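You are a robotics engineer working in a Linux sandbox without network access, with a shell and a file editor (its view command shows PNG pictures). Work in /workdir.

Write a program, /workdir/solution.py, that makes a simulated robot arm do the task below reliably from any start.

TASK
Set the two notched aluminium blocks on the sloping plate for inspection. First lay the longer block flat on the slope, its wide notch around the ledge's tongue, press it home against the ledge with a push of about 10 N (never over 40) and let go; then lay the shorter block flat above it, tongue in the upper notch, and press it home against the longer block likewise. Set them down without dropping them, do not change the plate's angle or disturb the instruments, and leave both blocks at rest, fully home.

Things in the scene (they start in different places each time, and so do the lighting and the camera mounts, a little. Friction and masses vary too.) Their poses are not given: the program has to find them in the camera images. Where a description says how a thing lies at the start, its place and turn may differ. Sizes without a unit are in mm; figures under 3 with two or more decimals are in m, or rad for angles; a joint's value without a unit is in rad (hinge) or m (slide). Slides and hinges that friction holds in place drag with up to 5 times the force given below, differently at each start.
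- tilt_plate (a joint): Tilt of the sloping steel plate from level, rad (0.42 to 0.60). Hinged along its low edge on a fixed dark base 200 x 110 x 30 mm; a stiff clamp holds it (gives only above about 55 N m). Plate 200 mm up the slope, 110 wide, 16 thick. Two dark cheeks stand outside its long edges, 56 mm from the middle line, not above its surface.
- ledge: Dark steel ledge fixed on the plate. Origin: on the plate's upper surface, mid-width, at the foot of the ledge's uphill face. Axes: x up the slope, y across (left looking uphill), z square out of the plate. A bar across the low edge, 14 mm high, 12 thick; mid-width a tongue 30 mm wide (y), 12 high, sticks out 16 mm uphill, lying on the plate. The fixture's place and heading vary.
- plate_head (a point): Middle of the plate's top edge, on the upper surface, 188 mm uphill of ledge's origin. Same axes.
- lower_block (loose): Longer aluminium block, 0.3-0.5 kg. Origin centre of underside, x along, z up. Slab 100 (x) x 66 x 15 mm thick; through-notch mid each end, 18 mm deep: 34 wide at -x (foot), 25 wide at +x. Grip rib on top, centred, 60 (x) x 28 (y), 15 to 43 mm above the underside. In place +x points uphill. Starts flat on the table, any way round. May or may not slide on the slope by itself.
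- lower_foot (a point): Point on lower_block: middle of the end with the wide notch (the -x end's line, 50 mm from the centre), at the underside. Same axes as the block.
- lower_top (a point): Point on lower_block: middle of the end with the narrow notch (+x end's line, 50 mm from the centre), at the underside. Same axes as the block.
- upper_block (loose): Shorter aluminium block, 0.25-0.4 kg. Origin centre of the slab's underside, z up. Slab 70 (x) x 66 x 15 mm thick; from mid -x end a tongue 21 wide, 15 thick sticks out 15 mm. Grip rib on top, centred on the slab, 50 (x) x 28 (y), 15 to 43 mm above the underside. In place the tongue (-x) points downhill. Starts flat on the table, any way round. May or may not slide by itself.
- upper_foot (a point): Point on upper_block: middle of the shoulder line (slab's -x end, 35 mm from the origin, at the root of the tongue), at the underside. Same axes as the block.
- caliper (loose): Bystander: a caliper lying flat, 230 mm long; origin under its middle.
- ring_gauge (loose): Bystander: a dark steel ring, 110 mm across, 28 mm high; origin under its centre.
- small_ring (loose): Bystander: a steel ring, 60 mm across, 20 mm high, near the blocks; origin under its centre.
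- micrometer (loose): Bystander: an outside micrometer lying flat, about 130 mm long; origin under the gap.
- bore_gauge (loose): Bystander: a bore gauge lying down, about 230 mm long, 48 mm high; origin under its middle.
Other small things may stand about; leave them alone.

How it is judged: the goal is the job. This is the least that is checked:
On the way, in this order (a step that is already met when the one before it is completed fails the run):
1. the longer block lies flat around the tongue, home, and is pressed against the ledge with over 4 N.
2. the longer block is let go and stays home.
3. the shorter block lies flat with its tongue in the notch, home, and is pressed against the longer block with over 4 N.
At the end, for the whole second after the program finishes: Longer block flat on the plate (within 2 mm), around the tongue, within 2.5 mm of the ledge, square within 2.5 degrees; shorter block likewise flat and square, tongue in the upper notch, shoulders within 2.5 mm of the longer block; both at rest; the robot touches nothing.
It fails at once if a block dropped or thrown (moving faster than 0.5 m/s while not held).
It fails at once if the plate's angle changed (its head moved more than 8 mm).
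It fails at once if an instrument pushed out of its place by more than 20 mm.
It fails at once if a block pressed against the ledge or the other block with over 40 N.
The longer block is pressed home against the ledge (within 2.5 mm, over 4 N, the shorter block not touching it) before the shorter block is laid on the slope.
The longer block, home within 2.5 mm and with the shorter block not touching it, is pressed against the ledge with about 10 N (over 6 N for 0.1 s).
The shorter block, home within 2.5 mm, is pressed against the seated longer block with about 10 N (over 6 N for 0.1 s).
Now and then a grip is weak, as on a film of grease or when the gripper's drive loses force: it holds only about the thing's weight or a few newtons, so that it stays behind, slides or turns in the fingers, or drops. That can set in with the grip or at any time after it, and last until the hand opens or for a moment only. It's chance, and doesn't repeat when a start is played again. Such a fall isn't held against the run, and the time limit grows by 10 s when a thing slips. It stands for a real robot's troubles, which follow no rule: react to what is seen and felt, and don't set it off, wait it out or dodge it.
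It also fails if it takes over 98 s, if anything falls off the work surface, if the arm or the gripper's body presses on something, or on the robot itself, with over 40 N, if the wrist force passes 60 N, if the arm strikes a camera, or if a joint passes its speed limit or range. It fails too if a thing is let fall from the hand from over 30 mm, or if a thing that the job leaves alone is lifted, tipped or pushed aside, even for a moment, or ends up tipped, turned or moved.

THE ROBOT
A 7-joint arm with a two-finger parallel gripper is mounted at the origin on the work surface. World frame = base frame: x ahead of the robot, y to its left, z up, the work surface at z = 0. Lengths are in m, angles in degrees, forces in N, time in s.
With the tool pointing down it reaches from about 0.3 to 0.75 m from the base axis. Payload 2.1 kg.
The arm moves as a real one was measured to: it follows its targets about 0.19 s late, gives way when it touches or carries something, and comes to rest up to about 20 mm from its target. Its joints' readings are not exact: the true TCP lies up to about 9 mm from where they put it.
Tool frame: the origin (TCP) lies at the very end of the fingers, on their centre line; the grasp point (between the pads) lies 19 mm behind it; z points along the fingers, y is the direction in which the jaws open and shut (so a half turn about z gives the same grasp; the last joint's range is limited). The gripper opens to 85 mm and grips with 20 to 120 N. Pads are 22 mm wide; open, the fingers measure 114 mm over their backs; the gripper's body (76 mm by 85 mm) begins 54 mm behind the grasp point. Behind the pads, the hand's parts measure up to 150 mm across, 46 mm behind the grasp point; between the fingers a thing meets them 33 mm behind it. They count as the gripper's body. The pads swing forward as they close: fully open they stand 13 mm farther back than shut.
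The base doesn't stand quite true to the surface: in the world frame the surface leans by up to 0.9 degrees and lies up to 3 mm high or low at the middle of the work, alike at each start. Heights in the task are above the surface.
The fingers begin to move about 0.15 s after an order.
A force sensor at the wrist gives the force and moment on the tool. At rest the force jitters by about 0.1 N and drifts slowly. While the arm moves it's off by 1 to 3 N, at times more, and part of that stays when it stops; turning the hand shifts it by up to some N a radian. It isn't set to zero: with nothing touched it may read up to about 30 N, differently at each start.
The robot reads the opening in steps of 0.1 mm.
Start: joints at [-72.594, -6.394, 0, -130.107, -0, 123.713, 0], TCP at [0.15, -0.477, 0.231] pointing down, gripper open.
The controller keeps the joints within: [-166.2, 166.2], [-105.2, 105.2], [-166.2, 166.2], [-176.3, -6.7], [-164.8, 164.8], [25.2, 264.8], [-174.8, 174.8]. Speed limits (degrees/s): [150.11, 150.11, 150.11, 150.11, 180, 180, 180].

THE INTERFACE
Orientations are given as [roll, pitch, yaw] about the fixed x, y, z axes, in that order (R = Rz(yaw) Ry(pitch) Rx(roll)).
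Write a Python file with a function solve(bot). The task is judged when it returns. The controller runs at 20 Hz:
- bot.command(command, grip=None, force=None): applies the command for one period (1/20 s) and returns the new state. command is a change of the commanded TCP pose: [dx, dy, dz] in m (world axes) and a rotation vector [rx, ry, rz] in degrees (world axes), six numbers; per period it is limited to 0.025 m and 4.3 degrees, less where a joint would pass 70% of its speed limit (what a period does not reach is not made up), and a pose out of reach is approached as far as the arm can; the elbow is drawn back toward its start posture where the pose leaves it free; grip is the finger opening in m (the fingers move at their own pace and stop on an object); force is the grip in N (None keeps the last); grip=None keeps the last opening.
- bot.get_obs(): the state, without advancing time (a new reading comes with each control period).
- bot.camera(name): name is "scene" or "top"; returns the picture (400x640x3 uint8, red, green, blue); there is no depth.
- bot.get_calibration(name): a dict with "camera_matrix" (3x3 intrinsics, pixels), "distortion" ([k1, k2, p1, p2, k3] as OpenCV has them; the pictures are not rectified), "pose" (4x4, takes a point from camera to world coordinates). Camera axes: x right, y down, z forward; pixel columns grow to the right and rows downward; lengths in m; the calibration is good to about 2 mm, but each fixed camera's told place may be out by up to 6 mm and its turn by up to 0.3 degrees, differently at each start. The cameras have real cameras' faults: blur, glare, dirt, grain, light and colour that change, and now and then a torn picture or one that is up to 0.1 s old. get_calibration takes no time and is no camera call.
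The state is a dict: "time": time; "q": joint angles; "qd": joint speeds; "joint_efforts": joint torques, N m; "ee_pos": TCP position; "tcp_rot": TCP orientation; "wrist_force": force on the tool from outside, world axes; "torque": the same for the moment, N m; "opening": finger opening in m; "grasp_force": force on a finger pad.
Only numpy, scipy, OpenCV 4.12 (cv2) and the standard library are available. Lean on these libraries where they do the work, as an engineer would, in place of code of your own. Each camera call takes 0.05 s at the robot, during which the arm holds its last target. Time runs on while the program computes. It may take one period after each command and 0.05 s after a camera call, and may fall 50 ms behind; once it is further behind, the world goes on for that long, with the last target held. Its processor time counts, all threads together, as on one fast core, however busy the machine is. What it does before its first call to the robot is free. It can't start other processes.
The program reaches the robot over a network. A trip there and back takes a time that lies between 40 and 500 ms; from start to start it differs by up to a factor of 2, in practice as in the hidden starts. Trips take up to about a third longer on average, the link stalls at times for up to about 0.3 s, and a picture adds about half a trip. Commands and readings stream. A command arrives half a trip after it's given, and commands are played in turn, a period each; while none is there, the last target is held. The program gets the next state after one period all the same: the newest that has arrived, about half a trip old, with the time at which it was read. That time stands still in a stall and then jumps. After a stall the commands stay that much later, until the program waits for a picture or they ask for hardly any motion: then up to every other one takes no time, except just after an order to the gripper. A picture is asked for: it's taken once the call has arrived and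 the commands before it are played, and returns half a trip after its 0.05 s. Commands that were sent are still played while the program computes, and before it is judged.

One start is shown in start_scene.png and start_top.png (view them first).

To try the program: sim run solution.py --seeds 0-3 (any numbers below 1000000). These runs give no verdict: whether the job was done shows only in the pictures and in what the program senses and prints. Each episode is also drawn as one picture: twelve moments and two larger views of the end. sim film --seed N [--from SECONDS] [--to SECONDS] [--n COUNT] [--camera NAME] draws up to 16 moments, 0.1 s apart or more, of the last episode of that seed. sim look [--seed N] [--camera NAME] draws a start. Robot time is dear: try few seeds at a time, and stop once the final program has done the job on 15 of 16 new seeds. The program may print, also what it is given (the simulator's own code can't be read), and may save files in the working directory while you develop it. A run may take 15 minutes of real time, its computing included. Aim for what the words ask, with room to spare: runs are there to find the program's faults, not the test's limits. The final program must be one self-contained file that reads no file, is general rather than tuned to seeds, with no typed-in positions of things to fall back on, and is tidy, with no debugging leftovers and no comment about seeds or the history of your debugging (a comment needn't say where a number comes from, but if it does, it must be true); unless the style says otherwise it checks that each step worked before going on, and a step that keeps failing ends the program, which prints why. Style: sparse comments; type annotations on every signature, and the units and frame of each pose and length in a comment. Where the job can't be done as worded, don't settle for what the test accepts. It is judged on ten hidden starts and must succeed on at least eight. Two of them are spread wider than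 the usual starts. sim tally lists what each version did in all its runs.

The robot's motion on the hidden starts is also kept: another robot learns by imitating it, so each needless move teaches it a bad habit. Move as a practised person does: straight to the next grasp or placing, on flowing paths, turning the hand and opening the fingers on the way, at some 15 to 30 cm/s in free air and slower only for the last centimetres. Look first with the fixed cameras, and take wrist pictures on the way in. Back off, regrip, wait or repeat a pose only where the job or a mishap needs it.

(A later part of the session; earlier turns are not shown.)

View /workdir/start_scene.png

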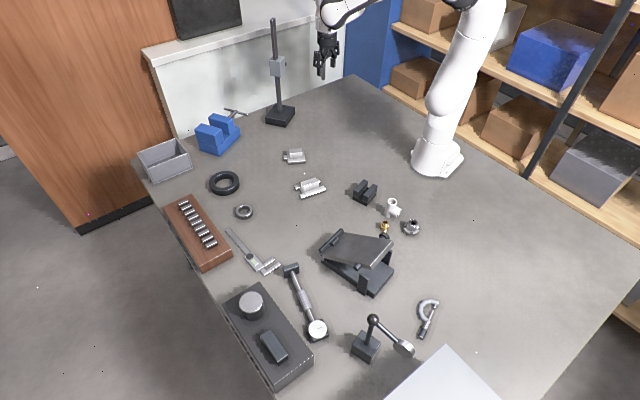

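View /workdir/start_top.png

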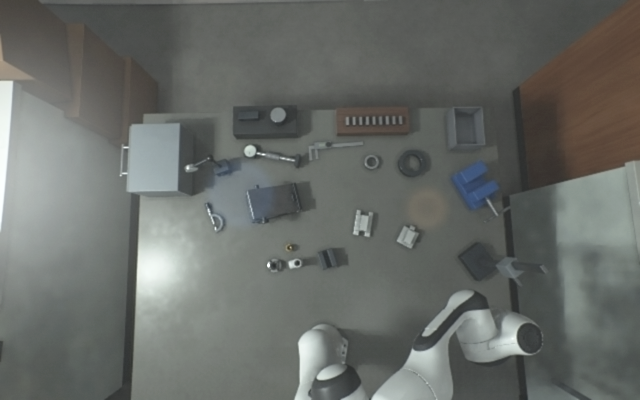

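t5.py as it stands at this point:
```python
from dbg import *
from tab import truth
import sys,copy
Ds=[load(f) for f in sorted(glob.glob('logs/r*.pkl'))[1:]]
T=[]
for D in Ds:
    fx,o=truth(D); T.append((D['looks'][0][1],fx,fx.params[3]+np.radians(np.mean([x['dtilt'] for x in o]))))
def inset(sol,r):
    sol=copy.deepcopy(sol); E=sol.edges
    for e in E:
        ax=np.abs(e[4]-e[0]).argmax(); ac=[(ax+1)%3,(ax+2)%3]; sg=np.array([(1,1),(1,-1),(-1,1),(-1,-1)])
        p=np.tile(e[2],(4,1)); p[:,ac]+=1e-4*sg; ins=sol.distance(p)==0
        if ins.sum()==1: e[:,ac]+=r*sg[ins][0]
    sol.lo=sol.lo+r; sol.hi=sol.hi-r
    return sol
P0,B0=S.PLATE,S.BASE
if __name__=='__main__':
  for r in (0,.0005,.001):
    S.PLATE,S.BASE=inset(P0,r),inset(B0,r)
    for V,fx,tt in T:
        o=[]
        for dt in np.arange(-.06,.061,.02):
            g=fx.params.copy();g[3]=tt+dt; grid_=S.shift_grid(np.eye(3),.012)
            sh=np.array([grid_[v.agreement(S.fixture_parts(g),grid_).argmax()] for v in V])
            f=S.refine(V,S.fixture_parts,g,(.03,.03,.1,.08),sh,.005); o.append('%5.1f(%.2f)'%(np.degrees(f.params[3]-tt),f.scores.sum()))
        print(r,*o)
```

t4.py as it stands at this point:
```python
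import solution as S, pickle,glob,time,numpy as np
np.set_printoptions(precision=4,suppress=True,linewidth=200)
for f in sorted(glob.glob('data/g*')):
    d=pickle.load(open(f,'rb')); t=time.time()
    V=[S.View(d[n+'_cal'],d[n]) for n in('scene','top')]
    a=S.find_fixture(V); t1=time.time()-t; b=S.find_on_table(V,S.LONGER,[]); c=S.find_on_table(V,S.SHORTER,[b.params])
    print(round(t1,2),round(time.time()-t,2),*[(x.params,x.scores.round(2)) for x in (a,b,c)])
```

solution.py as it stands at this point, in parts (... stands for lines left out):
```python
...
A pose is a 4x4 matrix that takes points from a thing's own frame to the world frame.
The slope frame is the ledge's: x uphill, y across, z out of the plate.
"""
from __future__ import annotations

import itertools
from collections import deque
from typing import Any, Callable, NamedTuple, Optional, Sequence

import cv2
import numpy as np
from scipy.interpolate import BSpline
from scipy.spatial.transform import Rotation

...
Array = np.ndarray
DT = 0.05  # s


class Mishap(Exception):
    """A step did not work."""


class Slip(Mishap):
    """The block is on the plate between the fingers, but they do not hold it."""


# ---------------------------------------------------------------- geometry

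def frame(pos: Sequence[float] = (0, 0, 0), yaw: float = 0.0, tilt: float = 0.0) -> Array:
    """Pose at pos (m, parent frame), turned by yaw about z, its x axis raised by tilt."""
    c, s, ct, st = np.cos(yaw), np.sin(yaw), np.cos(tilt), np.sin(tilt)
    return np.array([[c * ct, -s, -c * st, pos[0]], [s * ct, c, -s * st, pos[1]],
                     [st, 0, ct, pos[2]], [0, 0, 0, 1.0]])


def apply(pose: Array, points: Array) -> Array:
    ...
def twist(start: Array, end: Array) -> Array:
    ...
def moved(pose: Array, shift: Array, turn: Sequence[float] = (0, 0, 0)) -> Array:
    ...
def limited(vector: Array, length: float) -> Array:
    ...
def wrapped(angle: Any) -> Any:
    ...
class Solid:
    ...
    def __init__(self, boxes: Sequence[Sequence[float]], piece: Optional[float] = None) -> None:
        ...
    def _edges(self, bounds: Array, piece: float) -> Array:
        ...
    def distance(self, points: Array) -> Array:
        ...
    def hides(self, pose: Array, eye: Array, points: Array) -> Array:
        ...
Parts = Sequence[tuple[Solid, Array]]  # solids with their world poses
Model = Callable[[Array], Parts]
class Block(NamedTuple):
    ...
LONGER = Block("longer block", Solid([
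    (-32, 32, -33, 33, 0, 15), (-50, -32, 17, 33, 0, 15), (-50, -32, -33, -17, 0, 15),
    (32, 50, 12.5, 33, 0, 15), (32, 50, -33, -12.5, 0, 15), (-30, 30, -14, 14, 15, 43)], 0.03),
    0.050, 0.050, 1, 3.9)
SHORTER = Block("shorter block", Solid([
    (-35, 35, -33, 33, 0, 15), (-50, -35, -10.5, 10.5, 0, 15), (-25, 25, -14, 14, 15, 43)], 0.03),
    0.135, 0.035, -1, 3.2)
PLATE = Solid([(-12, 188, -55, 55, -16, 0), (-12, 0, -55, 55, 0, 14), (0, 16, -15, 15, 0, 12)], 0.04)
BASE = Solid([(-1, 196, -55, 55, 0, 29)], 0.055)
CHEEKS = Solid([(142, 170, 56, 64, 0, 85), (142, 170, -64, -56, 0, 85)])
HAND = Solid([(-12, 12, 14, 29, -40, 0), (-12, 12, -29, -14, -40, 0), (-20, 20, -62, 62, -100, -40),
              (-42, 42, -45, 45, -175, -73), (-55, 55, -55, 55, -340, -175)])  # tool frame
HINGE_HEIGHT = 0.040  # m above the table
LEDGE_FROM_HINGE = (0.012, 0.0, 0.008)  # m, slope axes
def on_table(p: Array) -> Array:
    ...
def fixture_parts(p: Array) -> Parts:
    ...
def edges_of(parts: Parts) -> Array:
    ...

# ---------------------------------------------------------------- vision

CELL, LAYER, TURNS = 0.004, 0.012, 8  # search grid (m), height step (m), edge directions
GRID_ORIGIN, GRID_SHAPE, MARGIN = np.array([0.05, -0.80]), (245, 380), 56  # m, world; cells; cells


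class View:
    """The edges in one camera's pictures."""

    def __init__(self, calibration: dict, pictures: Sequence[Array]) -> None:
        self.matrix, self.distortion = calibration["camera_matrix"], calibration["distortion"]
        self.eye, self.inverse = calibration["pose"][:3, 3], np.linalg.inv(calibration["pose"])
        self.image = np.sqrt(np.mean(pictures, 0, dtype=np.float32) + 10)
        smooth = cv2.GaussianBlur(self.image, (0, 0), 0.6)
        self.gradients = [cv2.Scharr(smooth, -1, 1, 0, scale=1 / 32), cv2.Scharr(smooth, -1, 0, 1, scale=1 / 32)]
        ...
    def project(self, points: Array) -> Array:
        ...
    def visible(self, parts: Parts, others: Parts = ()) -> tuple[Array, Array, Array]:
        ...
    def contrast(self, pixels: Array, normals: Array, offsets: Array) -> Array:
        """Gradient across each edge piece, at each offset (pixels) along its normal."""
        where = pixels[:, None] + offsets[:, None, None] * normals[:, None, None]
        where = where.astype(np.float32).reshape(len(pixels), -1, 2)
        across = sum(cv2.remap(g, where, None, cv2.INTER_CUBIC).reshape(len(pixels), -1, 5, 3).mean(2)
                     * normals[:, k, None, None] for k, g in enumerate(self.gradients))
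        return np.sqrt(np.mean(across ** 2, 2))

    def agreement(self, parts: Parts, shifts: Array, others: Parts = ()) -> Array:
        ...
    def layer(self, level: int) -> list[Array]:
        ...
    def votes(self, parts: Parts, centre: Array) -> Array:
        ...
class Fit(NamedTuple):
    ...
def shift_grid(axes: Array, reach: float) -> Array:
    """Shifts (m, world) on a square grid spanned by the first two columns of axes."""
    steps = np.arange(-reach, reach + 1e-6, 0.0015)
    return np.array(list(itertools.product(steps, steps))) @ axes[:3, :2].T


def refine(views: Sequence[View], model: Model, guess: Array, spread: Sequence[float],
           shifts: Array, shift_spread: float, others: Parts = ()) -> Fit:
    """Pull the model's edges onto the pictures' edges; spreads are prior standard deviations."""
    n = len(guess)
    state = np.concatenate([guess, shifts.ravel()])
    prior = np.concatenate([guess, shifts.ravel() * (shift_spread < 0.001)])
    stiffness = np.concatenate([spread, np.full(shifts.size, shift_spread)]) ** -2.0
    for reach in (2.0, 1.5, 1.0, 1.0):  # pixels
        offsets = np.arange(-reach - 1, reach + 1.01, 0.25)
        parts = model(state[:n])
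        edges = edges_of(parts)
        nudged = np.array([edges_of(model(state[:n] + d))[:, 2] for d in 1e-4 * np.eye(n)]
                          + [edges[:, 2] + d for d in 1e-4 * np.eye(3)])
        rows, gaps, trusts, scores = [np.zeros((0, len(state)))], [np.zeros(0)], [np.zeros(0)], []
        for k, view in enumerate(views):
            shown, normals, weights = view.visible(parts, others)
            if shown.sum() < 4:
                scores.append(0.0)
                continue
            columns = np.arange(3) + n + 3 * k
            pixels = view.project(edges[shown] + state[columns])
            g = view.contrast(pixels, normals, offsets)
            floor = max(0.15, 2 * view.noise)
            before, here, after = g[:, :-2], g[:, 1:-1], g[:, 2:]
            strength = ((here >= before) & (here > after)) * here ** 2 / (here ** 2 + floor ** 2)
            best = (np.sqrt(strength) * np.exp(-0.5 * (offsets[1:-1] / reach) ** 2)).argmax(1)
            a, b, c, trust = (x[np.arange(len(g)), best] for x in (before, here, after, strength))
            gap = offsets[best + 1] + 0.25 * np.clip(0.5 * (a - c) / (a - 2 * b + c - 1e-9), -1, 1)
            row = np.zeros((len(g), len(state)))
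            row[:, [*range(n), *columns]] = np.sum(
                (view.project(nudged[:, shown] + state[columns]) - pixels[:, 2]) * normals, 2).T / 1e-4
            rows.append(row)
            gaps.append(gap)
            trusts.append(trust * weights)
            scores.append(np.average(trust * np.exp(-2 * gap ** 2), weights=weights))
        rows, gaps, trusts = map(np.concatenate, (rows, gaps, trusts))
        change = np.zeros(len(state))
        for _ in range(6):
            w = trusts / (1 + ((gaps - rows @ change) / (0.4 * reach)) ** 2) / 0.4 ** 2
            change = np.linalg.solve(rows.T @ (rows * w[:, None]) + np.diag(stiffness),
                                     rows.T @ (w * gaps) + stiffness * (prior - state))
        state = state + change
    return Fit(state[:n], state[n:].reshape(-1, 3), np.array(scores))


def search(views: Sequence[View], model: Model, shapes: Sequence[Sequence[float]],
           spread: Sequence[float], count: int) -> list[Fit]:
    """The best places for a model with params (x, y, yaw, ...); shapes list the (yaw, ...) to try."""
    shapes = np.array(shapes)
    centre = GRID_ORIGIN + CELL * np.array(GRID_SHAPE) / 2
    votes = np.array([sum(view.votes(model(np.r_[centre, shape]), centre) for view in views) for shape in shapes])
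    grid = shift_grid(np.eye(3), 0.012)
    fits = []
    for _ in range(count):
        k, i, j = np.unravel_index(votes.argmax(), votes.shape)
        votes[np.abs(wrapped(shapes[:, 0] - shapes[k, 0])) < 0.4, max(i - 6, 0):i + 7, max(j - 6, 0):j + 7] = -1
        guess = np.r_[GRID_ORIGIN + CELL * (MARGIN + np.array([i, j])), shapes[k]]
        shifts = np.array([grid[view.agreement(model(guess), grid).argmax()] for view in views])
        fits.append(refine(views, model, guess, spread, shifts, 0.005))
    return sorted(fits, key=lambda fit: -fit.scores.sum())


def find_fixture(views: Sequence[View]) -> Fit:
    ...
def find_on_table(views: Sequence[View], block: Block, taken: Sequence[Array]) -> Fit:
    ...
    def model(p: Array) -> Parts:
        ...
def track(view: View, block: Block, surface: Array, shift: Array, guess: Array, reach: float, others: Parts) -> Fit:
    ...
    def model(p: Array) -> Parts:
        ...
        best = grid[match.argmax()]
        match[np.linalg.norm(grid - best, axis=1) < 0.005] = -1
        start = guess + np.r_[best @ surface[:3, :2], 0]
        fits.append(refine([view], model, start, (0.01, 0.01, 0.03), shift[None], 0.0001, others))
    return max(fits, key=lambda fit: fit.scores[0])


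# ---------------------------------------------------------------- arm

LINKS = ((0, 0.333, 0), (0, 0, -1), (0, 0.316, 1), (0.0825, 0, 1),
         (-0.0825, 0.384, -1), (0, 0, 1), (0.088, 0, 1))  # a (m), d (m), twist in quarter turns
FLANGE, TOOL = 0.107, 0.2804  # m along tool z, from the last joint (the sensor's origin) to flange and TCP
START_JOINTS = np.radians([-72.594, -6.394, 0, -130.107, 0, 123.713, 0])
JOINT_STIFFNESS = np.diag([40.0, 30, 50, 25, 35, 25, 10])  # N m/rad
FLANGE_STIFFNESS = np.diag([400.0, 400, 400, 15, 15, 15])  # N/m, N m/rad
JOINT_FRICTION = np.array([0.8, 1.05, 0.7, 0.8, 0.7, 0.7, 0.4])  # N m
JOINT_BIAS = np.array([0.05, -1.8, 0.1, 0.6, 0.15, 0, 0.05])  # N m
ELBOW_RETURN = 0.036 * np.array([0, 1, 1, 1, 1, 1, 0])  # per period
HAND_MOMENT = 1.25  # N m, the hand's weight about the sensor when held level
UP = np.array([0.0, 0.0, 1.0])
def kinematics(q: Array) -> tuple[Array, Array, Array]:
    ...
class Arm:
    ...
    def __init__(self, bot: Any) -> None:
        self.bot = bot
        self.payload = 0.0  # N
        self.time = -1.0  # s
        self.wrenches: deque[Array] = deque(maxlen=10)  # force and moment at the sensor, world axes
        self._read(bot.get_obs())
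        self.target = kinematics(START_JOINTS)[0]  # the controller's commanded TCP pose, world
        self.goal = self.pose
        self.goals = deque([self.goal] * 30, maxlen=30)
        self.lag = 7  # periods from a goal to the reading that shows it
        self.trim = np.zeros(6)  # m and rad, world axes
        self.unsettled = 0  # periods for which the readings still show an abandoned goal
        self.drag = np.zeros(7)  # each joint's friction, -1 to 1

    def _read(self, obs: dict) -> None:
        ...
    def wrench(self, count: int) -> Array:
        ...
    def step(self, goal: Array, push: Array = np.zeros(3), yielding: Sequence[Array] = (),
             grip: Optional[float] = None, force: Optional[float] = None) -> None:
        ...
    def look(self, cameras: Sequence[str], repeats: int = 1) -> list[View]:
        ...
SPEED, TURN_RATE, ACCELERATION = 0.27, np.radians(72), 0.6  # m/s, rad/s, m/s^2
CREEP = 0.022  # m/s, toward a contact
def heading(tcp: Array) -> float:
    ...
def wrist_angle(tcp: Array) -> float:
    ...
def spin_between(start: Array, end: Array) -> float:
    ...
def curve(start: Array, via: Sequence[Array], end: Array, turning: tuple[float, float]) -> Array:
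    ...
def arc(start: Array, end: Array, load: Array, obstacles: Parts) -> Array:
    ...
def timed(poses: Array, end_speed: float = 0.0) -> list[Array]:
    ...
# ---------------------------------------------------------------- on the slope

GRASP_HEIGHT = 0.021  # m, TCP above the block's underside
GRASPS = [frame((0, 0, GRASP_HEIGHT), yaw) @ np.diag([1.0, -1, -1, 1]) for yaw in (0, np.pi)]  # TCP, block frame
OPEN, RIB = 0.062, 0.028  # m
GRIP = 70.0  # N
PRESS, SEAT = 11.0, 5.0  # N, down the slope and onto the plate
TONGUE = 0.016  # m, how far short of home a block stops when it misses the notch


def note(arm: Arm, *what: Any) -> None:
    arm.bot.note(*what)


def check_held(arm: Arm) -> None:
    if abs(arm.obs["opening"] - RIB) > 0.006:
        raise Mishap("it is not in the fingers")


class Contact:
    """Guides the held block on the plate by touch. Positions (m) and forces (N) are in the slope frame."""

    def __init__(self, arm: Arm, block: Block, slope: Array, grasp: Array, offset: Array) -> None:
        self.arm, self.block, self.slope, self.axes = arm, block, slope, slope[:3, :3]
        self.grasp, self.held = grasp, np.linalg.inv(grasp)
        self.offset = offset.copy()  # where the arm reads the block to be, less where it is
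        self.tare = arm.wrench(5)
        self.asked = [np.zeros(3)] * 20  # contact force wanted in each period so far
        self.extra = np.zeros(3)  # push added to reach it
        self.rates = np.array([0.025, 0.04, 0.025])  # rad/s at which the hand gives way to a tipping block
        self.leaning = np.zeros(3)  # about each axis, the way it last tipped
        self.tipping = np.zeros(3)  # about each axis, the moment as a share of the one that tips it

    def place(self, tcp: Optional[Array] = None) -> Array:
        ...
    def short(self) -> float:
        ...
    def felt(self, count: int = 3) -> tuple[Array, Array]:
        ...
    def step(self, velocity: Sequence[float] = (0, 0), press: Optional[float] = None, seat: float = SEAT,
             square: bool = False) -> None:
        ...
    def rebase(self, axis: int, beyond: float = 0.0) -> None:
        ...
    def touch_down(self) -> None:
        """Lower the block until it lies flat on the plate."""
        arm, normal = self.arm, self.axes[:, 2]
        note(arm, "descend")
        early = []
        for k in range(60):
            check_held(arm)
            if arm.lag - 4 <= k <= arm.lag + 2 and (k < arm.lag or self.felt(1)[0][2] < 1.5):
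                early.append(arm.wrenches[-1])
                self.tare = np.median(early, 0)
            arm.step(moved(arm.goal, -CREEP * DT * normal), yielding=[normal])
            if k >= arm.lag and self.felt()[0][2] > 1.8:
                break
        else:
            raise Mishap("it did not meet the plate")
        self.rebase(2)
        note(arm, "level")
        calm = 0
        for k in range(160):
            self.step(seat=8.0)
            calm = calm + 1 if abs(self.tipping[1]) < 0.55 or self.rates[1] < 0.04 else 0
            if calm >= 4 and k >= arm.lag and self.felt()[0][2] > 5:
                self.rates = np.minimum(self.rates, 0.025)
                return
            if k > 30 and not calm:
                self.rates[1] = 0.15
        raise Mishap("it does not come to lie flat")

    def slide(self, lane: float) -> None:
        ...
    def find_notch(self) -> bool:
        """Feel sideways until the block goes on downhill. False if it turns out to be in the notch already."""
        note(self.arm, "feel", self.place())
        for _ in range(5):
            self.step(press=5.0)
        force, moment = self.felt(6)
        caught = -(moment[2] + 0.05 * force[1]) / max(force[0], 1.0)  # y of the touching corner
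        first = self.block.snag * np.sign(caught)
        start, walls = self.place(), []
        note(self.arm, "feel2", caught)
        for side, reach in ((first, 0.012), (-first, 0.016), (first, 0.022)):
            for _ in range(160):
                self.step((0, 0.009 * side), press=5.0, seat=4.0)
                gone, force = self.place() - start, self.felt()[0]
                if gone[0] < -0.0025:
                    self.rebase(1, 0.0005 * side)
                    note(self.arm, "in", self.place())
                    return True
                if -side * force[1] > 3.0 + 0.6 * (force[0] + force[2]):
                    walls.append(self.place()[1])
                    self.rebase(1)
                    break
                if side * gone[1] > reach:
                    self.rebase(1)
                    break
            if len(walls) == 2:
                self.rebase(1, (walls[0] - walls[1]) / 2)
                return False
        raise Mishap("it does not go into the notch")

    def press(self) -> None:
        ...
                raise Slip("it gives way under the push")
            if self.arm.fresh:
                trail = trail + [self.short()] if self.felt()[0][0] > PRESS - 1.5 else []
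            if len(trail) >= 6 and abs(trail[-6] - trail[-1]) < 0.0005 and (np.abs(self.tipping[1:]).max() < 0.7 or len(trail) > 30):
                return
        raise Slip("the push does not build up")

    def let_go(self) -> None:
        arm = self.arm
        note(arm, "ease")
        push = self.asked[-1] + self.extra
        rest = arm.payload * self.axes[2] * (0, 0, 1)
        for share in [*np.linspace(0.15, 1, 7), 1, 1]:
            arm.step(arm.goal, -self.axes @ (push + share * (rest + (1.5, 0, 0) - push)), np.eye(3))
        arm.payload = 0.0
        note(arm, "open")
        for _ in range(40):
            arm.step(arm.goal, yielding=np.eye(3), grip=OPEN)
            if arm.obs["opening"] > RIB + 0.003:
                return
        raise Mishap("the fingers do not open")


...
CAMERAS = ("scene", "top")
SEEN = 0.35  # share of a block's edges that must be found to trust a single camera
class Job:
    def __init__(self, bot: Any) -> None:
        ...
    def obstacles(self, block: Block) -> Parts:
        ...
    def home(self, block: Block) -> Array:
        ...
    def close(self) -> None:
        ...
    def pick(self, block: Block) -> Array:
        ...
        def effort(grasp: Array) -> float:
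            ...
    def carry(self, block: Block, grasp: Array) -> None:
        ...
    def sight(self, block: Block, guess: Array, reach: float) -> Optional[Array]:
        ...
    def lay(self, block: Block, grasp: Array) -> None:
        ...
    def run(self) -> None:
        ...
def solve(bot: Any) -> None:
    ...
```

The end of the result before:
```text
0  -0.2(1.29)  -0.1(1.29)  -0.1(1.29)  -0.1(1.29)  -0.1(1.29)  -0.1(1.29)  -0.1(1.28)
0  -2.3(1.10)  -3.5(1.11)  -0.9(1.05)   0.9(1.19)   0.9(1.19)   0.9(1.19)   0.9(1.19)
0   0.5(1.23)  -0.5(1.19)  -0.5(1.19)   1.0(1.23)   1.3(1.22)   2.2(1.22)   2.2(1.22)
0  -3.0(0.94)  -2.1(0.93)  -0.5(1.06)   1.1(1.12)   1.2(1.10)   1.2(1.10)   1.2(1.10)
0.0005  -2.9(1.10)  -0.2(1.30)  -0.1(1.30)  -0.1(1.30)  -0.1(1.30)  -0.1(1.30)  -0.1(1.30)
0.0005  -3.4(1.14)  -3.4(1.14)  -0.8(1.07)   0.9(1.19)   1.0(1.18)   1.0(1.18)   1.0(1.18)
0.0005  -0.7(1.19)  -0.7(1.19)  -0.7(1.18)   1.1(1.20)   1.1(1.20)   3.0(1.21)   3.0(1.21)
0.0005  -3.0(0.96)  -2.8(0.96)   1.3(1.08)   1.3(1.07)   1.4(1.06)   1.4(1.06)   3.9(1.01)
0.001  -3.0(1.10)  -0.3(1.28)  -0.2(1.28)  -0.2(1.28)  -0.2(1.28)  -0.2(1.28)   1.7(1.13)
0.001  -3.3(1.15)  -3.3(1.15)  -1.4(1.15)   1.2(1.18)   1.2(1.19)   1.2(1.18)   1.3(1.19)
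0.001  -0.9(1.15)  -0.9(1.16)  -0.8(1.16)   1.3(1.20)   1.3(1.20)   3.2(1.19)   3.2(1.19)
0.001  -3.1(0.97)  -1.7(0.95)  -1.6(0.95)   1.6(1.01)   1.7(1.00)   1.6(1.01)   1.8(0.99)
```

```bash
cd /workdir; cat > t6.py <<'E'
from t5 import *
c0=S.View.contrast
def mk(kap):
    def contrast(self,pixels,normals,offsets):
        where = pixels[:, None] + offsets[:, None, None] * normals[:, None, None]
        where = where.astype(np.float32).reshape(len(pixels), -1, 2)
        across = sum(cv2.remap(g, where, None, cv2.INTER_CUBIC).reshape(len(pixels), -1, 5, 3).mean(2)* normals[:, k, None, None] for k, g in enumerate(self.gradients))
        return np.sqrt(np.mean(across**2+(kap*np.gradient(across,offsets,axis=1))**2,2))
    return contrast
def held(D):
    N=D['N']; w=[n for n in N if n[1]=='walls']; seen=[n for n in N if n[1]=='seen'][:2]
    fx=S.Fit(*N[0][2][0]); sl=S.fixture_parts(fx.params)[0][1]; out=[]
    home=seen[1][2][1]; H=np.linalg.inv(S.GRASPS[0])
    P=[pose(D['looks'][k][2]) for k in(1,2)]; loc=[((p@H)[:3,3]-sl[:3,3])@sl[:3,:3] for p in P]
    t2=np.array([.05,home[1]-w[0][2][1],0]); t1=t2+loc[0]-loc[1]; t1[2]=0
    return [(D['looks'][k+1][1][0],P[k],t) for k,t in enumerate((t1,t2))]
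HH=[held(D) for D in Ds if any(n[1]=='walls' for n in D['N'])]
L0=S.LONGER
for kap in (0,.6,.9):
  S.View.contrast=mk(kap)
  for r in (0,.0005,.001):
    S.PLATE,S.BASE=inset(P0,r),inset(B0,r); B=L0._replace(solid=inset(L0.solid,r)); E=[]
    for (V,fx,tt),H in zip(T,HH):
        o=[];fs=[]
        for dt in np.arange(-.06,.061,.03):
            g=fx.params.copy();g[3]=tt+dt; grid_=S.shift_grid(np.eye(3),.012)
            sh=np.array([grid_[v.agreement(S.fixture_parts(g),grid_).argmax()] for v in V])
            f=S.refine(V,S.fixture_parts,g,(.03,.03,.1,.08),sh,.005); o.append('%5.1f(%.2f)'%(np.degrees(f.params[3]-tt),f.scores.sum()));fs.append(f)
        f=max(fs,key=lambda f:f.scores.sum()); sl=S.fixture_parts(f.params)[0][1]
        e=[(S.track(v,B,sl,f.shifts[0],t,.018,[(S.HAND,p)]).params-t)[:2]*1e3 for v,p,t in H]; E+=e
        print(kap,r,*o,'yaw %.2f'%np.degrees(f.params[2]-fx.params[2]),np.round(e,1).tolist())
    print('      ==>',np.mean(E,0).round(1),np.std(E,0).round(1))
E
OMP_NUM_THREADS=1 python3 t6.py
```

```text
0 0  -0.2(1.29)  -0.1(1.29)  -0.1(1.29)  -0.1(1.29)  -0.1(1.28) yaw -0.01 [[-8.0, 4.0], [-7.1, 4.1]]
0 0  -2.3(1.10)  -1.7(1.09)   0.9(1.19)   0.9(1.19)   0.9(1.19) yaw -0.03 [[-3.0, 1.1], [-3.5, 1.8]]
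0 0   0.5(1.23)  -0.5(1.19)   1.0(1.23)   1.1(1.22)   2.2(1.22) yaw 0.27 [[-5.8, 1.1], [-5.3, 1.8]]
0 0  -3.0(0.94)   1.2(1.10)   1.1(1.12)   1.2(1.10)   1.2(1.10) yaw -0.07 [[-2.8, 0.7], [-3.4, 1.6]]
      ==> [-4.9  2. ] [1.9 1.2]
0 0.0005  -2.9(1.10)  -0.2(1.30)  -0.1(1.30)  -0.1(1.30)  -0.1(1.30) yaw -0.14 [[-7.2, 3.2], [-6.2, 3.3]]
0 0.0005  -3.4(1.14)  -1.7(1.12)   0.9(1.19)   0.9(1.18)   1.0(1.18) yaw 0.32 [[-3.0, 1.0], [-3.7, 1.9]]
0 0.0005  -0.7(1.19)  -0.7(1.18)   1.1(1.20)   1.3(1.22)   3.0(1.21) yaw 0.40 [[-7.1, 1.1], [-6.7, 2.2]]
0 0.0005  -3.0(0.96)  -0.6(0.98)   1.3(1.07)   1.4(1.07)   3.9(1.01) yaw -0.21 [[-2.4, 0.5], [-3.7, 1.7]]
      ==> [-5.   1.9] [1.9 0.9]
0 0.001  -3.0(1.10)  -0.3(1.28)  -0.2(1.28)  -0.2(1.28)   1.7(1.13) yaw -0.24 [[-7.8, 3.4], [-5.8, 2.3]]
0 0.001  -3.3(1.15)  -1.4(1.15)   1.2(1.18)   1.2(1.18)   1.3(1.19) yaw 0.46 [[-2.1, 0.9], [-3.2, 1.9]]
0 0.001  -0.9(1.15)  -0.8(1.15)   1.3(1.20)   1.3(1.20)   3.2(1.19) yaw 0.42 [[-7.5, 0.5], [-7.2, 1.9]]
0 0.001  -3.1(0.97)  -1.7(0.95)   1.6(1.01)   1.7(1.01)   1.8(0.99) yaw 0.02 [[-2.0, 0.6], [-3.0, 1.9]]
      ==> [-4.8  1.7] [2.4 0.9]
0.6 0  -0.3(1.23)  -0.2(1.25)  -0.2(1.26)  -0.2(1.27)  -0.2(1.25) yaw -0.09 [[-7.3, 3.8], [-6.5, 3.8]]
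0.6 0  -2.0(1.09)  -1.9(1.10)   1.0(1.16)   1.0(1.17)   1.0(1.17) yaw -0.11 [[-3.9, 1.3], [-5.2, 2.1]]
0.6 0   0.6(1.24)   0.9(1.25)   0.6(1.23)   0.9(1.25)   2.2(1.24) yaw 0.33 [[-5.7, 1.0], [-5.0, 1.6]]
0.6 0  -3.2(0.94)   1.1(1.09)   1.2(1.08)   1.2(1.09)   1.1(1.09) yaw -0.09 [[-3.4, 0.7], [-5.0, 1.6]]
      ==> [-5.3  2. ] [1.2 1.1]
0.6 0.0005  -0.3(1.25)  -0.2(1.27)  -0.3(1.25)  -0.2(1.27)  -0.1(1.27) yaw -0.13 [[-6.7, 3.0], [-6.7, 3.3]]
0.6 0.0005  -2.8(1.12)  -1.8(1.11)   0.9(1.18)   1.1(1.17)   1.1(1.17) yaw 0.33 [[-4.4, 1.3], [-5.5, 2.2]]
0.6 0.0005   0.7(1.22)   0.8(1.20)   0.9(1.21)   0.9(1.21)   2.7(1.20) yaw 0.48 [[-6.1, 1.0], [-5.0, 1.8]]
0.6 0.0005  -3.1(0.98)  -2.8(0.97)   1.4(1.06)   1.5(1.04)   1.6(1.05) yaw -0.12 [[-2.6, 0.4], [-4.2, 1.4]]
      ==> [-5.1  1.8] [1.3 0.9]
0.6 0.001  -0.3(1.20)  -0.3(1.25)  -0.3(1.25)  -0.2(1.25)  -0.3(1.24) yaw -0.27 [[-6.8, 2.3], [-5.5, 2.1]]
0.6 0.001  -3.0(1.11)  -1.5(1.15)   1.3(1.17)   1.3(1.17)   1.4(1.18) yaw 0.49 [[-3.0, 1.1], [-4.6, 2.3]]
0.6 0.001   1.0(1.16)   0.9(1.16)   1.0(1.18)   1.2(1.18)   2.9(1.17) yaw 0.50 [[-7.1, 0.4], [-6.5, 1.7]]
0.6 0.001  -3.1(0.98)  -3.1(0.98)   1.7(1.03)   1.7(1.02)   2.1(0.99) yaw -0.04 [[-2.2, 0.4], [-4.1, 1.5]]
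      ==> [-5.   1.5] [1.7 0.7]
0.9 0  -0.5(1.25)  -0.4(1.27)   0.4(1.31)   0.2(1.28)   0.4(1.30) yaw -0.35 [[-4.8, 3.3], [-2.8, 2.6]]
0.9 0  -1.6(1.22)  -1.6(1.24)   0.4(1.22)   0.5(1.28)   0.7(1.29) yaw 0.06 [[-6.1, 1.6], [-7.1, 2.3]]
0.9 0  -0.7(1.20)   0.8(1.24)   0.9(1.25)   1.7(1.21)   0.8(1.23) yaw 0.50 [[-2.2, 0.8], [-3.7, 2.8]]
0.9 0  -1.5(1.05)  -1.3(1.03)   0.7(1.20)   0.7(1.20)   0.6(1.18) yaw 0.06 [[-7.1, 1.7], [-7.2, 2.1]]
      ==> [-5.1  2.1] [1.9 0.7]
0.9 0.0005   0.3(1.26)  -0.3(1.30)  -0.2(1.31)   0.4(1.30)   0.5(1.28) yaw -0.11 [[-3.9, 2.7], [-2.1, 1.9]]
0.9 0.0005  -1.6(1.21)  -1.6(1.21)   0.3(1.28)   0.8(1.21)   0.9(1.29) yaw 0.04 [[-5.6, 1.2], [-6.5, 1.7]]
0.9 0.0005   0.9(1.19)  -1.1(1.17)   0.7(1.16)   1.7(1.22)   1.8(1.23) yaw 0.63 [[-2.8, 0.3], [-2.4, 1.8]]
0.9 0.0005  -2.2(1.06)  -1.3(1.06)   0.7(1.15)   0.7(1.14)   3.6(1.03) yaw -0.10 [[-7.4, 2.0], [-7.4, 1.6]]
      ==> [-4.8  1.6] [2.1 0.7]
0.9 0.001   0.2(1.23)  -0.2(1.25)  -0.3(1.30)   0.5(1.24)   2.2(1.13) yaw -0.09 [[-4.7, 2.3], [-2.0, 1.5]]
0.9 0.001  -2.0(1.22)  -1.4(1.18)   0.3(1.14)   0.9(1.18)   1.0(1.22) yaw -0.01 [[-3.8, 1.1], [-0.6, 0.3]]
0.9 0.001  -2.1(1.03)  -0.7(1.07)   0.9(1.19)   1.1(1.18)   2.8(1.18) yaw 0.53 [[-4.0, 0.3], [-1.3, 1.3]]
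0.9 0.001  -3.0(1.04)  -2.1(1.09)   0.9(1.07)   0.9(1.09)   0.7(1.04) yaw -0.13 [[-1.9, 0.3], [-0.2, -1.8]]
      ==> [-2.3  0.7] [1.6 1.1]
```

```bash
cd /workdir; cp solution.py v_probe.py; python3 - <<'E'
s=open('solution.py').read()
def rep(a,b):
    global s
    assert s.count(a)==1,a
    s=s.replace(a,b)
def between(a,b,new):
    global s
    i=s.index(a); j=s.index(b,i) if b else len(s)
    s=s[:i]+new+s[j:]
rep('"""Gradient across each edge piece, at each offset (pixels) along its normal."""','"""Strength of a step or a glint on each edge piece, at each offset (pixels) along its normal."""')
rep("np.sqrt(np.mean(across ** 2, 2))","np.sqrt(np.mean(across ** 2 + 0.8 * np.gradient(across, offsets, axis=1) ** 2, 2))")
rep("    steps = np.arange(-reach, reach + 1e-6, 0.0015)","    steps = np.arange(-reach, reach + 1e-6, max(0.0015, reach / 25))")
rep('''class Slip(Mishap):
    """The block is on the plate between the fingers, but they do not hold it."""
''','''class Slip(Mishap):
    """The block is between the fingers, but they do not hold it."""


class Misfit(Mishap):
    """Tongue and notch do not go together."""
''')
between("def search(","# ---------------------------------------------------------------- arm",'''def settle(views: Sequence[View], model: Model, guess: Array, spread: Sequence[float]) -> Fit:
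    """Refine a guess, allowing for each camera's own error."""
    grid = shift_grid(np.eye(3), 0.012)
    shifts = np.array([grid[view.agreement(model(guess), grid).argmax()] for view in views])
    return refine(views, model, guess, spread, shifts, 0.005)


def best_of(fits: Iterable[Fit]) -> Fit:
    return max(fits, key=lambda fit: fit.scores.sum())


def search(views: Sequence[View], model: Model, shapes: Array, count: int) -> Iterator[Array]:
    """The likeliest params (x, y, yaw, ...) of a model, world frame; shapes list the (yaw, ...) to try."""
    centre = GRID_ORIGIN + CELL * np.array(GRID_SHAPE) / 2
    votes = np.array([sum(view.votes(model(np.r_[centre, shape]), centre) for view in views) for shape in shapes])
    for _ in range(count):
        k, i, j = np.unravel_index(votes.argmax(), votes.shape)
        votes[np.abs(wrapped(shapes[:, 0] - shapes[k, 0])) < 0.4, max(i - 6, 0):i + 7, max(j - 6, 0):j + 7] = -1
        yield np.r_[GRID_ORIGIN + CELL * (MARGIN + np.array([i, j])), shapes[k]]


def find_fixture(views: Sequence[View]) -> Fit:
    shapes = np.array(list(itertools.product(np.radians(np.arange(0, 360, 6)), (0.465, 0.555))))
    spread = (0.03, 0.03, 0.1, 0.08)
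    rough = best_of(settle(views, fixture_parts, guess, spread) for guess in search(views, fixture_parts, shapes, 3))
    return best_of(settle(views, fixture_parts, rough.params + (0, 0, 0, tilt), spread)
                   for tilt in (-0.05, -0.025, 0, 0.025, 0.05))


def is_bright(view: View, pose: Array) -> bool:
    """Whether a block at the pose (world) is brighter than the table around it."""
    circle = np.array([(np.cos(a), np.sin(a), 0) for a in np.linspace(0, 6, 24)])
    levels = []
    for points in (0.01 * circle + (0, 0, 0.043), 0.07 * circle):
        where = view.project(apply(pose, points)).astype(np.float32)[None]
        levels.append(np.median(cv2.remap(view.image, where, None, cv2.INTER_LINEAR)))
    return bool(levels[0] > levels[1])


def find_on_table(views: Sequence[View], block: Block, allowed: Callable[[Array], bool]) -> Optional[Fit]:
    """The block standing on the table at an allowed place (m, world x y); the last view is from above."""
    def model(p: Array) -> Parts:
        return [(block.solid, on_table(p))]

    spread = (0.03, 0.03, 0.2)
    guesses = [guess for guess in search(views, model, ALL_ROUND[:, None], 12)
               if allowed(guess[:2]) and is_bright(views[-1], on_table(guess))]
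    if not guesses:
        return None
    rough = best_of(settle(views, model, guess, spread) for guess in guesses[:4])
    return best_of(refine(views, model, rough.params + (0, 0, turn), spread, rough.shifts, 0.005)
                   for turn in (0, np.pi))


def track(views: Sequence[View], shifts: Array, block: Block, surface: Array, near: Sequence[float],
          reach: float, yaws: Sequence[float], others: Parts) -> Fit:
    """The block's (x, y, yaw) on a surface (world pose), within reach of near (m, surface frame).

    shifts (m, world) are the cameras' errors at that place.
    """
    def model(p: Array) -> Parts:
        return [(block.solid, surface @ on_table(p))]

    grid = shift_grid(surface, reach)
    match = np.array([sum(view.agreement(model(np.r_[near, yaw]), grid + shift, others)
                          for view, shift in zip(views, shifts)) for yaw in yaws])
    fits = []
    for _ in range(3 if len(yaws) == 1 else 6):
        k, i = np.unravel_index(match.argmax(), match.shape)
        match[k, np.linalg.norm(grid - grid[i], axis=1) < 0.005] = -1
        guess = np.r_[near + grid[i] @ surface[:3, :2], yaws[k]]
        fits.append(refine(views, model, guess, (0.01, 0.01, 0.03 if len(yaws) == 1 else 0.1), shifts, None, others))
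    return best_of(fits)


''')
rep("shifts: Array, shift_spread: float, others","shifts: Array, shift_spread: Optional[float], others")
rep('''    """Pull the model's edges onto the pictures' edges; spreads are prior standard deviations."""''','''    """Pull the model's edges onto the pictures' edges.

    The spreads are prior standard deviations; without a shift_spread (m) the shifts stay as given.
    """''')
rep("shifts.ravel() * (shift_spread < 0.001)])","shifts.ravel() * (shift_spread is None)])")
rep("np.full(shifts.size, shift_spread)]","np.full(shifts.size, shift_spread or 1e-5)]")
rep("Any, Callable, NamedTuple","Any, Callable, Iterable, Iterator, NamedTuple")
rep("\n\nclass View:","ALL_ROUND = np.radians(np.arange(0, 360, 10))\n\n\nclass View:")
rep("deque(maxlen=10)","deque(maxlen=16)")
rep("np.array([0.025, 0.04, 0.025])","np.array([0.025, LEVELLING, 0.025])")
rep("self.rates[1] < 0.04 else","self.rates[1] < LEVELLING else")
rep("TONGUE = 0.016","LEVELLING = 0.06  # rad/s\nTONGUE = 0.016")
rep("grasp: Array, offset: Array) -> None:","grasp: Array, offset: Array, tare: Array) -> None:")
rep("        self.tare = arm.wrench(5)\n","        self.tare = tare  # the wrench with the block hanging free\n")
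between("        early = []\n","        self.rebase(2)",'''        rough, free = self.tare, []
        for k in range(70):
            check_held(arm)
            if arm.lag - 4 <= k <= arm.lag + 3 and (arm.wrenches[-1] - rough)[:3] @ normal < 1.8:
                free.append(arm.wrenches[-1])
                self.tare = np.median(free, 0)
            arm.step(moved(arm.goal, -CREEP * DT * normal), yielding=[normal])
            if k >= 3 and self.felt()[0][2] > (1.8 if len(free) > 3 else 3.5):
                break
        else:
            raise Mishap("it does not meet the plate")
''')
rep('raise Mishap("it does not go into the notch")','raise Misfit("tongue and notch do not go together")')
between("    def let_go(self)",None,'''    def ease(self) -> None:
        """Take the push away and leave the block's weight to the plate."""
        arm = self.arm
        note(arm, "ease")
        push = self.asked[-1] + self.extra
        rest = np.array([1.5, 0, arm.payload * self.axes[2, 2]])
        for share in np.linspace(0, 1, 7)[1:]:
            arm.step(arm.goal, -self.axes @ (push + share * (rest - push)), np.eye(3))


# ---------------------------------------------------------------- the job

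CAMERAS = ("scene", "top")
SEEN = 0.4  # share of a thing's edges that must be found, per camera
SIGHT_BIAS = np.array([-0.0045, 0.002])  # m, slope frame: where the scene camera sees a block, less where it is
ARM_OFFSET = np.array([0.0, -0.006, 0.0])  # m, world: the arm's reading at a place, less the cameras'
TRIES = 5


class Job:
    def __init__(self, bot: Any) -> None:
        self.arm = Arm(bot)
        self.lookout = self.arm.pose  # TCP pose (world) at which the arm hides nothing
        self.survey()
        self.offset = ARM_OFFSET @ self.slope[:3, :3]  # m, slope frame; learned by touch later
        self.lane = 0.0  # m, slope y of the notch

    def survey(self) -> None:
        """Find the fixture and both blocks."""
        for _ in range(3):
            views = self.arm.look(CAMERAS, 2)
            self.fixture = find_fixture(views)
            self.parts = fixture_parts(self.fixture.params)
            self.slope = self.parts[0][1]
            longer = find_on_table(views, LONGER, lambda p: True)
            shorter = longer and find_on_table(views, SHORTER, lambda p: np.linalg.norm(p - longer.params[:2]) > 0.06)
            note(self.arm, "fit", self.fixture, longer, shorter, self.arm.lag)
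            if shorter and all(fit.scores.mean() > SEEN for fit in (self.fixture, longer, shorter)):
                self.places = {LONGER: on_table(longer.params), SHORTER: on_table(shorter.params)}  # world poses
                self.first_seen = {LONGER: longer, SHORTER: shorter}
                return
        raise Mishap("cannot make out the fixture and both blocks")

    def obstacles(self, block: Block) -> Parts:
        return [*self.parts, *((other.solid, pose) for other, pose in self.places.items() if other is not block)]

    def home(self, block: Block) -> Array:
        return self.slope @ frame((block.home, self.lane, 0))

    def in_lane(self, block: Block) -> bool:
        """Whether the block lies on the plate so that it only needs sliding home."""
        local = np.linalg.inv(self.home(block)) @ self.places[block]
        return bool(local[0, 0] > np.cos(0.1) and np.abs(local[1:3, 3]).max() < 0.012)

    def travel(self, end: Array, block: Block) -> None:
        """Take the open hand to a TCP pose (world)."""
        arm = self.arm
        gap = np.abs(np.linalg.inv(end) @ arm.goal - np.eye(4))
        astride = gap[:3, :3].max() < 0.2 and np.all(gap[:3, 3] < (0.06, 0.012, 0.02))
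        path = curve(arm.goal, [], end, (0, 1)) if astride else arc(arm.goal, end, HAND.corners[:24], self.obstacles(block))
        for pose in timed(path):
            arm.step(pose, grip=OPEN)

    def pick(self, block: Block) -> tuple[Array, Array]:
        """Grasp the block by its rib; returns the TCP's pose in the block's frame and the empty hand's wrench."""
        arm, place = self.arm, moved(self.places[block], ARM_OFFSET)

        def effort(grasp: Array) -> float:
            take, lay = place @ grasp, self.home(block) @ grasp
            strained = max(abs(wrist_angle(take)), abs(wrist_angle(lay))) > np.radians(155)
            return abs(spin_between(arm.goal, take)) + 1.5 * abs(spin_between(take, lay)) + 10 * strained

        grasp = min(GRASPS, key=effort)
        note(arm, "reach")
        self.travel(place @ grasp, block)
        empty = arm.wrench(6)
        note(arm, "close")
        for _ in range(arm.lag + 14):
            arm.step(arm.goal, yielding=[arm.goal[:3, 2]], grip=0.0, force=GRIP)
            if arm.obs["grasp_force"] > 0.6 * GRIP:
                break
        check_held(arm)
        if arm.obs["grasp_force"] < 0.3 * GRIP:
            raise Slip("the fingers do not grip")
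        arm.payload = block.weight
        return grasp, empty

    def carry(self, block: Block, grasp: Array) -> None:
        """Bring the block to just above the plate, a little uphill of the tongue's reach."""
        arm = self.arm
        hover = self.home(block) @ frame(self.offset + (TONGUE + 0.016, 0, 0.020)) @ grasp
        load = apply(np.linalg.inv(grasp), block.solid.corners)
        note(arm, "carry")
        for pose in timed(arc(arm.goal, hover, load, self.obstacles(block)), CREEP):
            arm.step(pose)
            check_held(arm)

    def sight(self, block: Block, near: Array, reach: float) -> Optional[Array]:
        """Position (m, slope frame) of the block on the plate, if the scene camera shows it within reach of near."""
        for _ in range(2):
            views = self.arm.look(CAMERAS[:1])
            others = [(HAND, self.arm.pose), *self.obstacles(block)[3:]]
            fit = track(views, self.fixture.shifts[:1], block, self.slope, near[:2] + SIGHT_BIAS, reach, [0], others)
            note(self.arm, "seen", fit, near)
            if fit.scores[0] > SEEN:
                return np.r_[fit.params[:2] - SIGHT_BIAS, 0]
        return None

    def release(self) -> None:
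        arm = self.arm
        arm.payload = 0.0
        note(arm, "open")
        for _ in range(3):
            arm.step(arm.goal, yielding=np.eye(3), grip=OPEN)

    def await_open(self) -> None:
        for _ in range(40):
            if self.arm.obs["opening"] > OPEN - 0.015:
                return
            self.arm.step(self.arm.goal, yielding=np.eye(3), grip=OPEN)
        raise Mishap("the fingers do not open")

    def seat(self, block: Block, contact: Contact) -> None:
        """Slide the block home, press it there and let go."""
        try:
            contact.level()
            seen = self.sight(block, contact.place(), 0.018)
            if seen is not None:
                # The shorter block keeps the arm's lane from the longer one, which is finer than the camera's.
                contact.offset += (contact.place() - seen) * (1, block is LONGER, 1)
            contact.slide(self.lane)
            felt_notch = False
            if contact.short() > TONGUE / 2:
                felt_notch = True
                if contact.find_notch():
                    contact.slide(contact.place(self.arm.goal)[1])
            contact.press()
        finally:
            self.places[block] = self.slope @ frame(contact.place() * (1, 1, 0))
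            contact.ease()
        self.release()
        seen = self.sight(block, contact.place(), 0.024)
        self.await_open()
        if seen is not None and seen[0] - block.home > (0.75 if felt_notch else 0.5) * TONGUE:
            raise Slip("it is not home")
        self.offset, self.lane = contact.offset + (contact.short(), 0, 0), contact.place()[1]
        self.places[block] = self.home(block)

    def place(self, block: Block) -> None:
        arm, lying = self.arm, self.in_lane(block)
        grasp, empty = self.pick(block)
        if lying:
            contact = Contact(arm, block, self.slope, grasp, self.offset, empty - np.r_[block.weight * UP, 0, 0, 0])
        else:
            self.carry(block, grasp)
            contact = Contact(arm, block, self.slope, grasp, self.offset, arm.wrench(16))
            contact.touch_down()
        self.seat(block, contact)

    def halt(self) -> None:
        """Brake smoothly."""
        arm = self.arm
        pace = twist(arm.goals[-2], arm.goals[-1])
        for share in np.linspace(1, 0, 2 + int(np.linalg.norm(pace[:3]) / DT ** 2 / (1.5 * ACCELERATION)))[1:]:
            arm.step(moved(arm.goal, share * pace[:3], share * pace[3:]))

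    def stayed(self, block: Block) -> bool:
        """Whether the scene camera shows the block about where it last lay; if so, updates its place."""
        if self.in_lane(block):
            seen = self.sight(block, (np.linalg.inv(self.slope) @ self.places[block])[:3, 3], 0.03)
            if seen is not None:
                self.places[block] = self.slope @ frame(seen)
            return seen is not None
        first = self.first_seen[block]
        views = self.arm.look(CAMERAS[:1])
        fit = track(views, first.shifts[:1], block, self.places[block], (0, 0), 0.018, [-0.15, 0, 0.15],
                    [(HAND, self.arm.pose)])
        note(self.arm, "stayed", fit)
        if fit.scores[0] < max(SEEN, 0.8 * first.scores[0]):
            return False
        self.places[block] = self.places[block] @ on_table(fit.params)
        return True

    def seek(self, block: Block) -> None:
        """Clear the cameras' view and find the block on the table or on the plate."""
        note(self.arm, "seek")
        last, others = self.arm.pose[:2, 3], self.obstacles(block)
        self.travel(self.lookout, block)

        def allowed(p: Array) -> bool:
            return bool(np.linalg.norm(p - last) < 0.4 and np.linalg.norm(p - others[-1][1][:2, 3]) > 0.05)

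        for _ in range(2):
            views = self.arm.look(CAMERAS, 2)
            found = [(track(views, self.fixture.shifts, block, self.slope, (0.1, 0), 0.08, ALL_ROUND, others), self.slope),
                     (find_on_table(views, block, allowed), np.eye(4))]
            note(self.arm, "sought", found[0][0], found[1][0])
            fit, surface = max((f for f in found if f[0]), key=lambda f: f[0].scores.sum())
            if fit.scores.mean() > SEEN + 0.1:
                self.places[block] = surface @ on_table(fit.params)
                return
        raise Mishap(f"the {block.name} is not to be seen standing upright on the table or the plate")

    def recover(self, block: Block, mishap: Mishap) -> None:
        """Let go and find out where the block now is."""
        self.halt()
        self.release()
        self.await_open()
        if isinstance(mishap, Misfit) and block is LONGER and self.stayed(block):
            self.places[block] = self.places[block] @ frame(yaw=np.pi)  # so the narrow notch is downhill
        elif not self.stayed(block):
            self.seek(block)

    def run(self) -> None:
        for block in (LONGER, SHORTER):
            for tries_left in reversed(range(TRIES)):
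                try:
                    self.place(block)
                    break
                except Mishap as mishap:
                    print(f"{block.name}: {mishap}")
                    if not tries_left:
                        raise Mishap(f"the {block.name} failed {TRIES} times") from mishap
                    self.recover(block, mishap)
        start = self.arm.goal
        note(self.arm, "away")
        for pose in timed(curve(start, [], moved(start, -0.08 * start[:3, 2]), (0, 1))):
            self.arm.step(pose)


def solve(bot: Any) -> None:
    try:
        Job(bot).run()
        print("Both blocks are home.")
    except Mishap as mishap:
        print(f"Stopped: {mishap}.")
''')
rep('''        self.rebase(2)
        note(arm, "level")
''','''        self.rebase(2)

    def level(self) -> None:
        """Press the block onto the plate until it no longer stands on one end."""
        arm = self.arm
        note(arm, "level")
''')
rep('"""Lower the block until it lies flat on the plate."""','"""Lower the block until it meets the plate."""')
open('solution.py','w').write(s)
w=open('wrap.txt').read()
w=w.replace("    fn='logs","    for n in ('scene','top'): p.camera(n)\n    fn='logs").replace("int(time.time()*10)","(int(time.time()*10)*10+os.getpid()%10)")
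open('wrap.txt','w').write(w)
E
cat > t4.py <<'E'
import solution as S, pickle,glob,time,numpy as np
np.set_printoptions(precision=4,suppress=True,linewidth=200)
def margin(V,B,f):
    m=lambda p:[(B.solid,S.on_table(p))]
    return (f.scores-S.refine(V,m,f.params+(0,0,np.pi),(.03,.03,.2),f.shifts,.005).scores).round(2)
if __name__=='__main__':
  for f in sorted(glob.glob('data/g*')):
    d=pickle.load(open(f,'rb')); t=time.time()
    V=[S.View(d[n+'_cal'],d[n]) for n in('scene','top')]
    a=S.find_fixture(V); t1=time.time()-t; b=S.find_on_table(V,S.LONGER,lambda p:1); c=S.find_on_table(V,S.SHORTER,lambda p:np.linalg.norm(p-b.params[:2])>.06)
    print(round(t1,2),round(time.time()-t,2),*[(x.params,x.scores.round(2)) for x in (a,b,c)],margin(V,S.LONGER,b),margin(V,S.SHORTER,c))
E
OMP_NUM_THREADS=1 python3 t4.py | sed 's/array//g;s/[()]//g'
mkdir -p looks; for s in $(seq 100 139); do for c in top scene; do p=$(sim look --seed $s --camera $c | sed 's/picture: //'); mv $p looks/${s}_$c.png; done; done; ls looks | wc -l
```

```text
1.79 2.18 [0.497 , 0.1755, 1.1769, 0.5899], [0.62, 0.59] [ 0.5258, -0.0705,  0.1715], [0.53, 0.81] [ 0.5995, -0.3635,  4.3336], [0.72, 0.65] [-0.    0.08] [0.01 0.04]
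0.92 1.32 [0.643 , 0.0527, 1.9342, 0.4914], [0.66, 0.59] [ 0.5377, -0.2412,  6.0727], [0.5 , 0.72] [ 0.586 , -0.0786,  0.4653], [0.56, 0.82] [0.03 0.08] [0.07 0.05]
0.72 1.1 [0.4983, 0.1134, 1.2396, 0.5505], [0.65, 0.61] [ 0.5656, -0.1927,  0.2697], [0.61, 0.82] [ 0.5694, -0.0435,  0.2672], [0.72, 0.8 ] [0.04 0.09] [0.17 0.1 ]
0.65 1.01 [0.5076, 0.1312, 1.6439, 0.4428], [0.71, 0.59] [ 0.5462, -0.0583,  3.9949], [0.71, 0.81] [ 0.4679, -0.3678,  1.8614], [0.35, 0.8 ] [0.05 0.09] [0.02 0.12]
0.86 1.25 [0.4807, 0.2085, 1.2348, 0.5381], [0.7 , 0.74] [ 0.541 , -0.0219,  0.6059], [0.58, 0.79] [ 0.4882, -0.2038,  4.2041], [0.71, 0.82] [0.02 0.11] [0.   0.11]
0.73 1.17 [ 0.4951, -0.001 ,  1.3982,  0.4404], [0.75, 0.63] [ 0.5721, -0.1694,  4.3568], [0.74, 0.79] [ 0.6521, -0.2743,  0.8317], [0.5 , 0.57] [0.06 0.09] [0.01 0.09]
0.93 1.38 [0.4806, 0.145 , 1.4715, 0.6139], [0.68, 0.55] [ 0.5617, -0.4013,  7.0887], [0.63, 0.69] [0.6121, 0.002 , 2.8332], [0.64, 0.85] [-0.   -0.07] [0.1  0.15]
0.81 1.24 [0.5931, 0.0289, 1.3461, 0.4883], [0.64, 0.55] [ 0.5123, -0.2012,  3.1418], [0.47, 0.81] [ 0.5823, -0.0777,  1.2305], [0.63, 0.76] [0.01 0.09] [0.07 0.13]
0.63 0.97 [0.5289, 0.1291, 1.8037, 0.5792], [0.69, 0.52] [0.556 , 0.0102, 3.6167], [0.48, 0.85] [ 0.4619, -0.3132,  4.598 ], [0.4 , 0.74] [0.05 0.1 ] [0.04 0.06]
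0.68 1.09 [0.6254, 0.1026, 1.7926, 0.569 ], [0.75, 0.58] [ 0.5727, -0.315 ,  3.5089], [0.56, 0.63] [ 0.4928, -0.0143,  0.2773], [0.51, 0.58] [0.03 0.05] [0.05 0.08]
80
```

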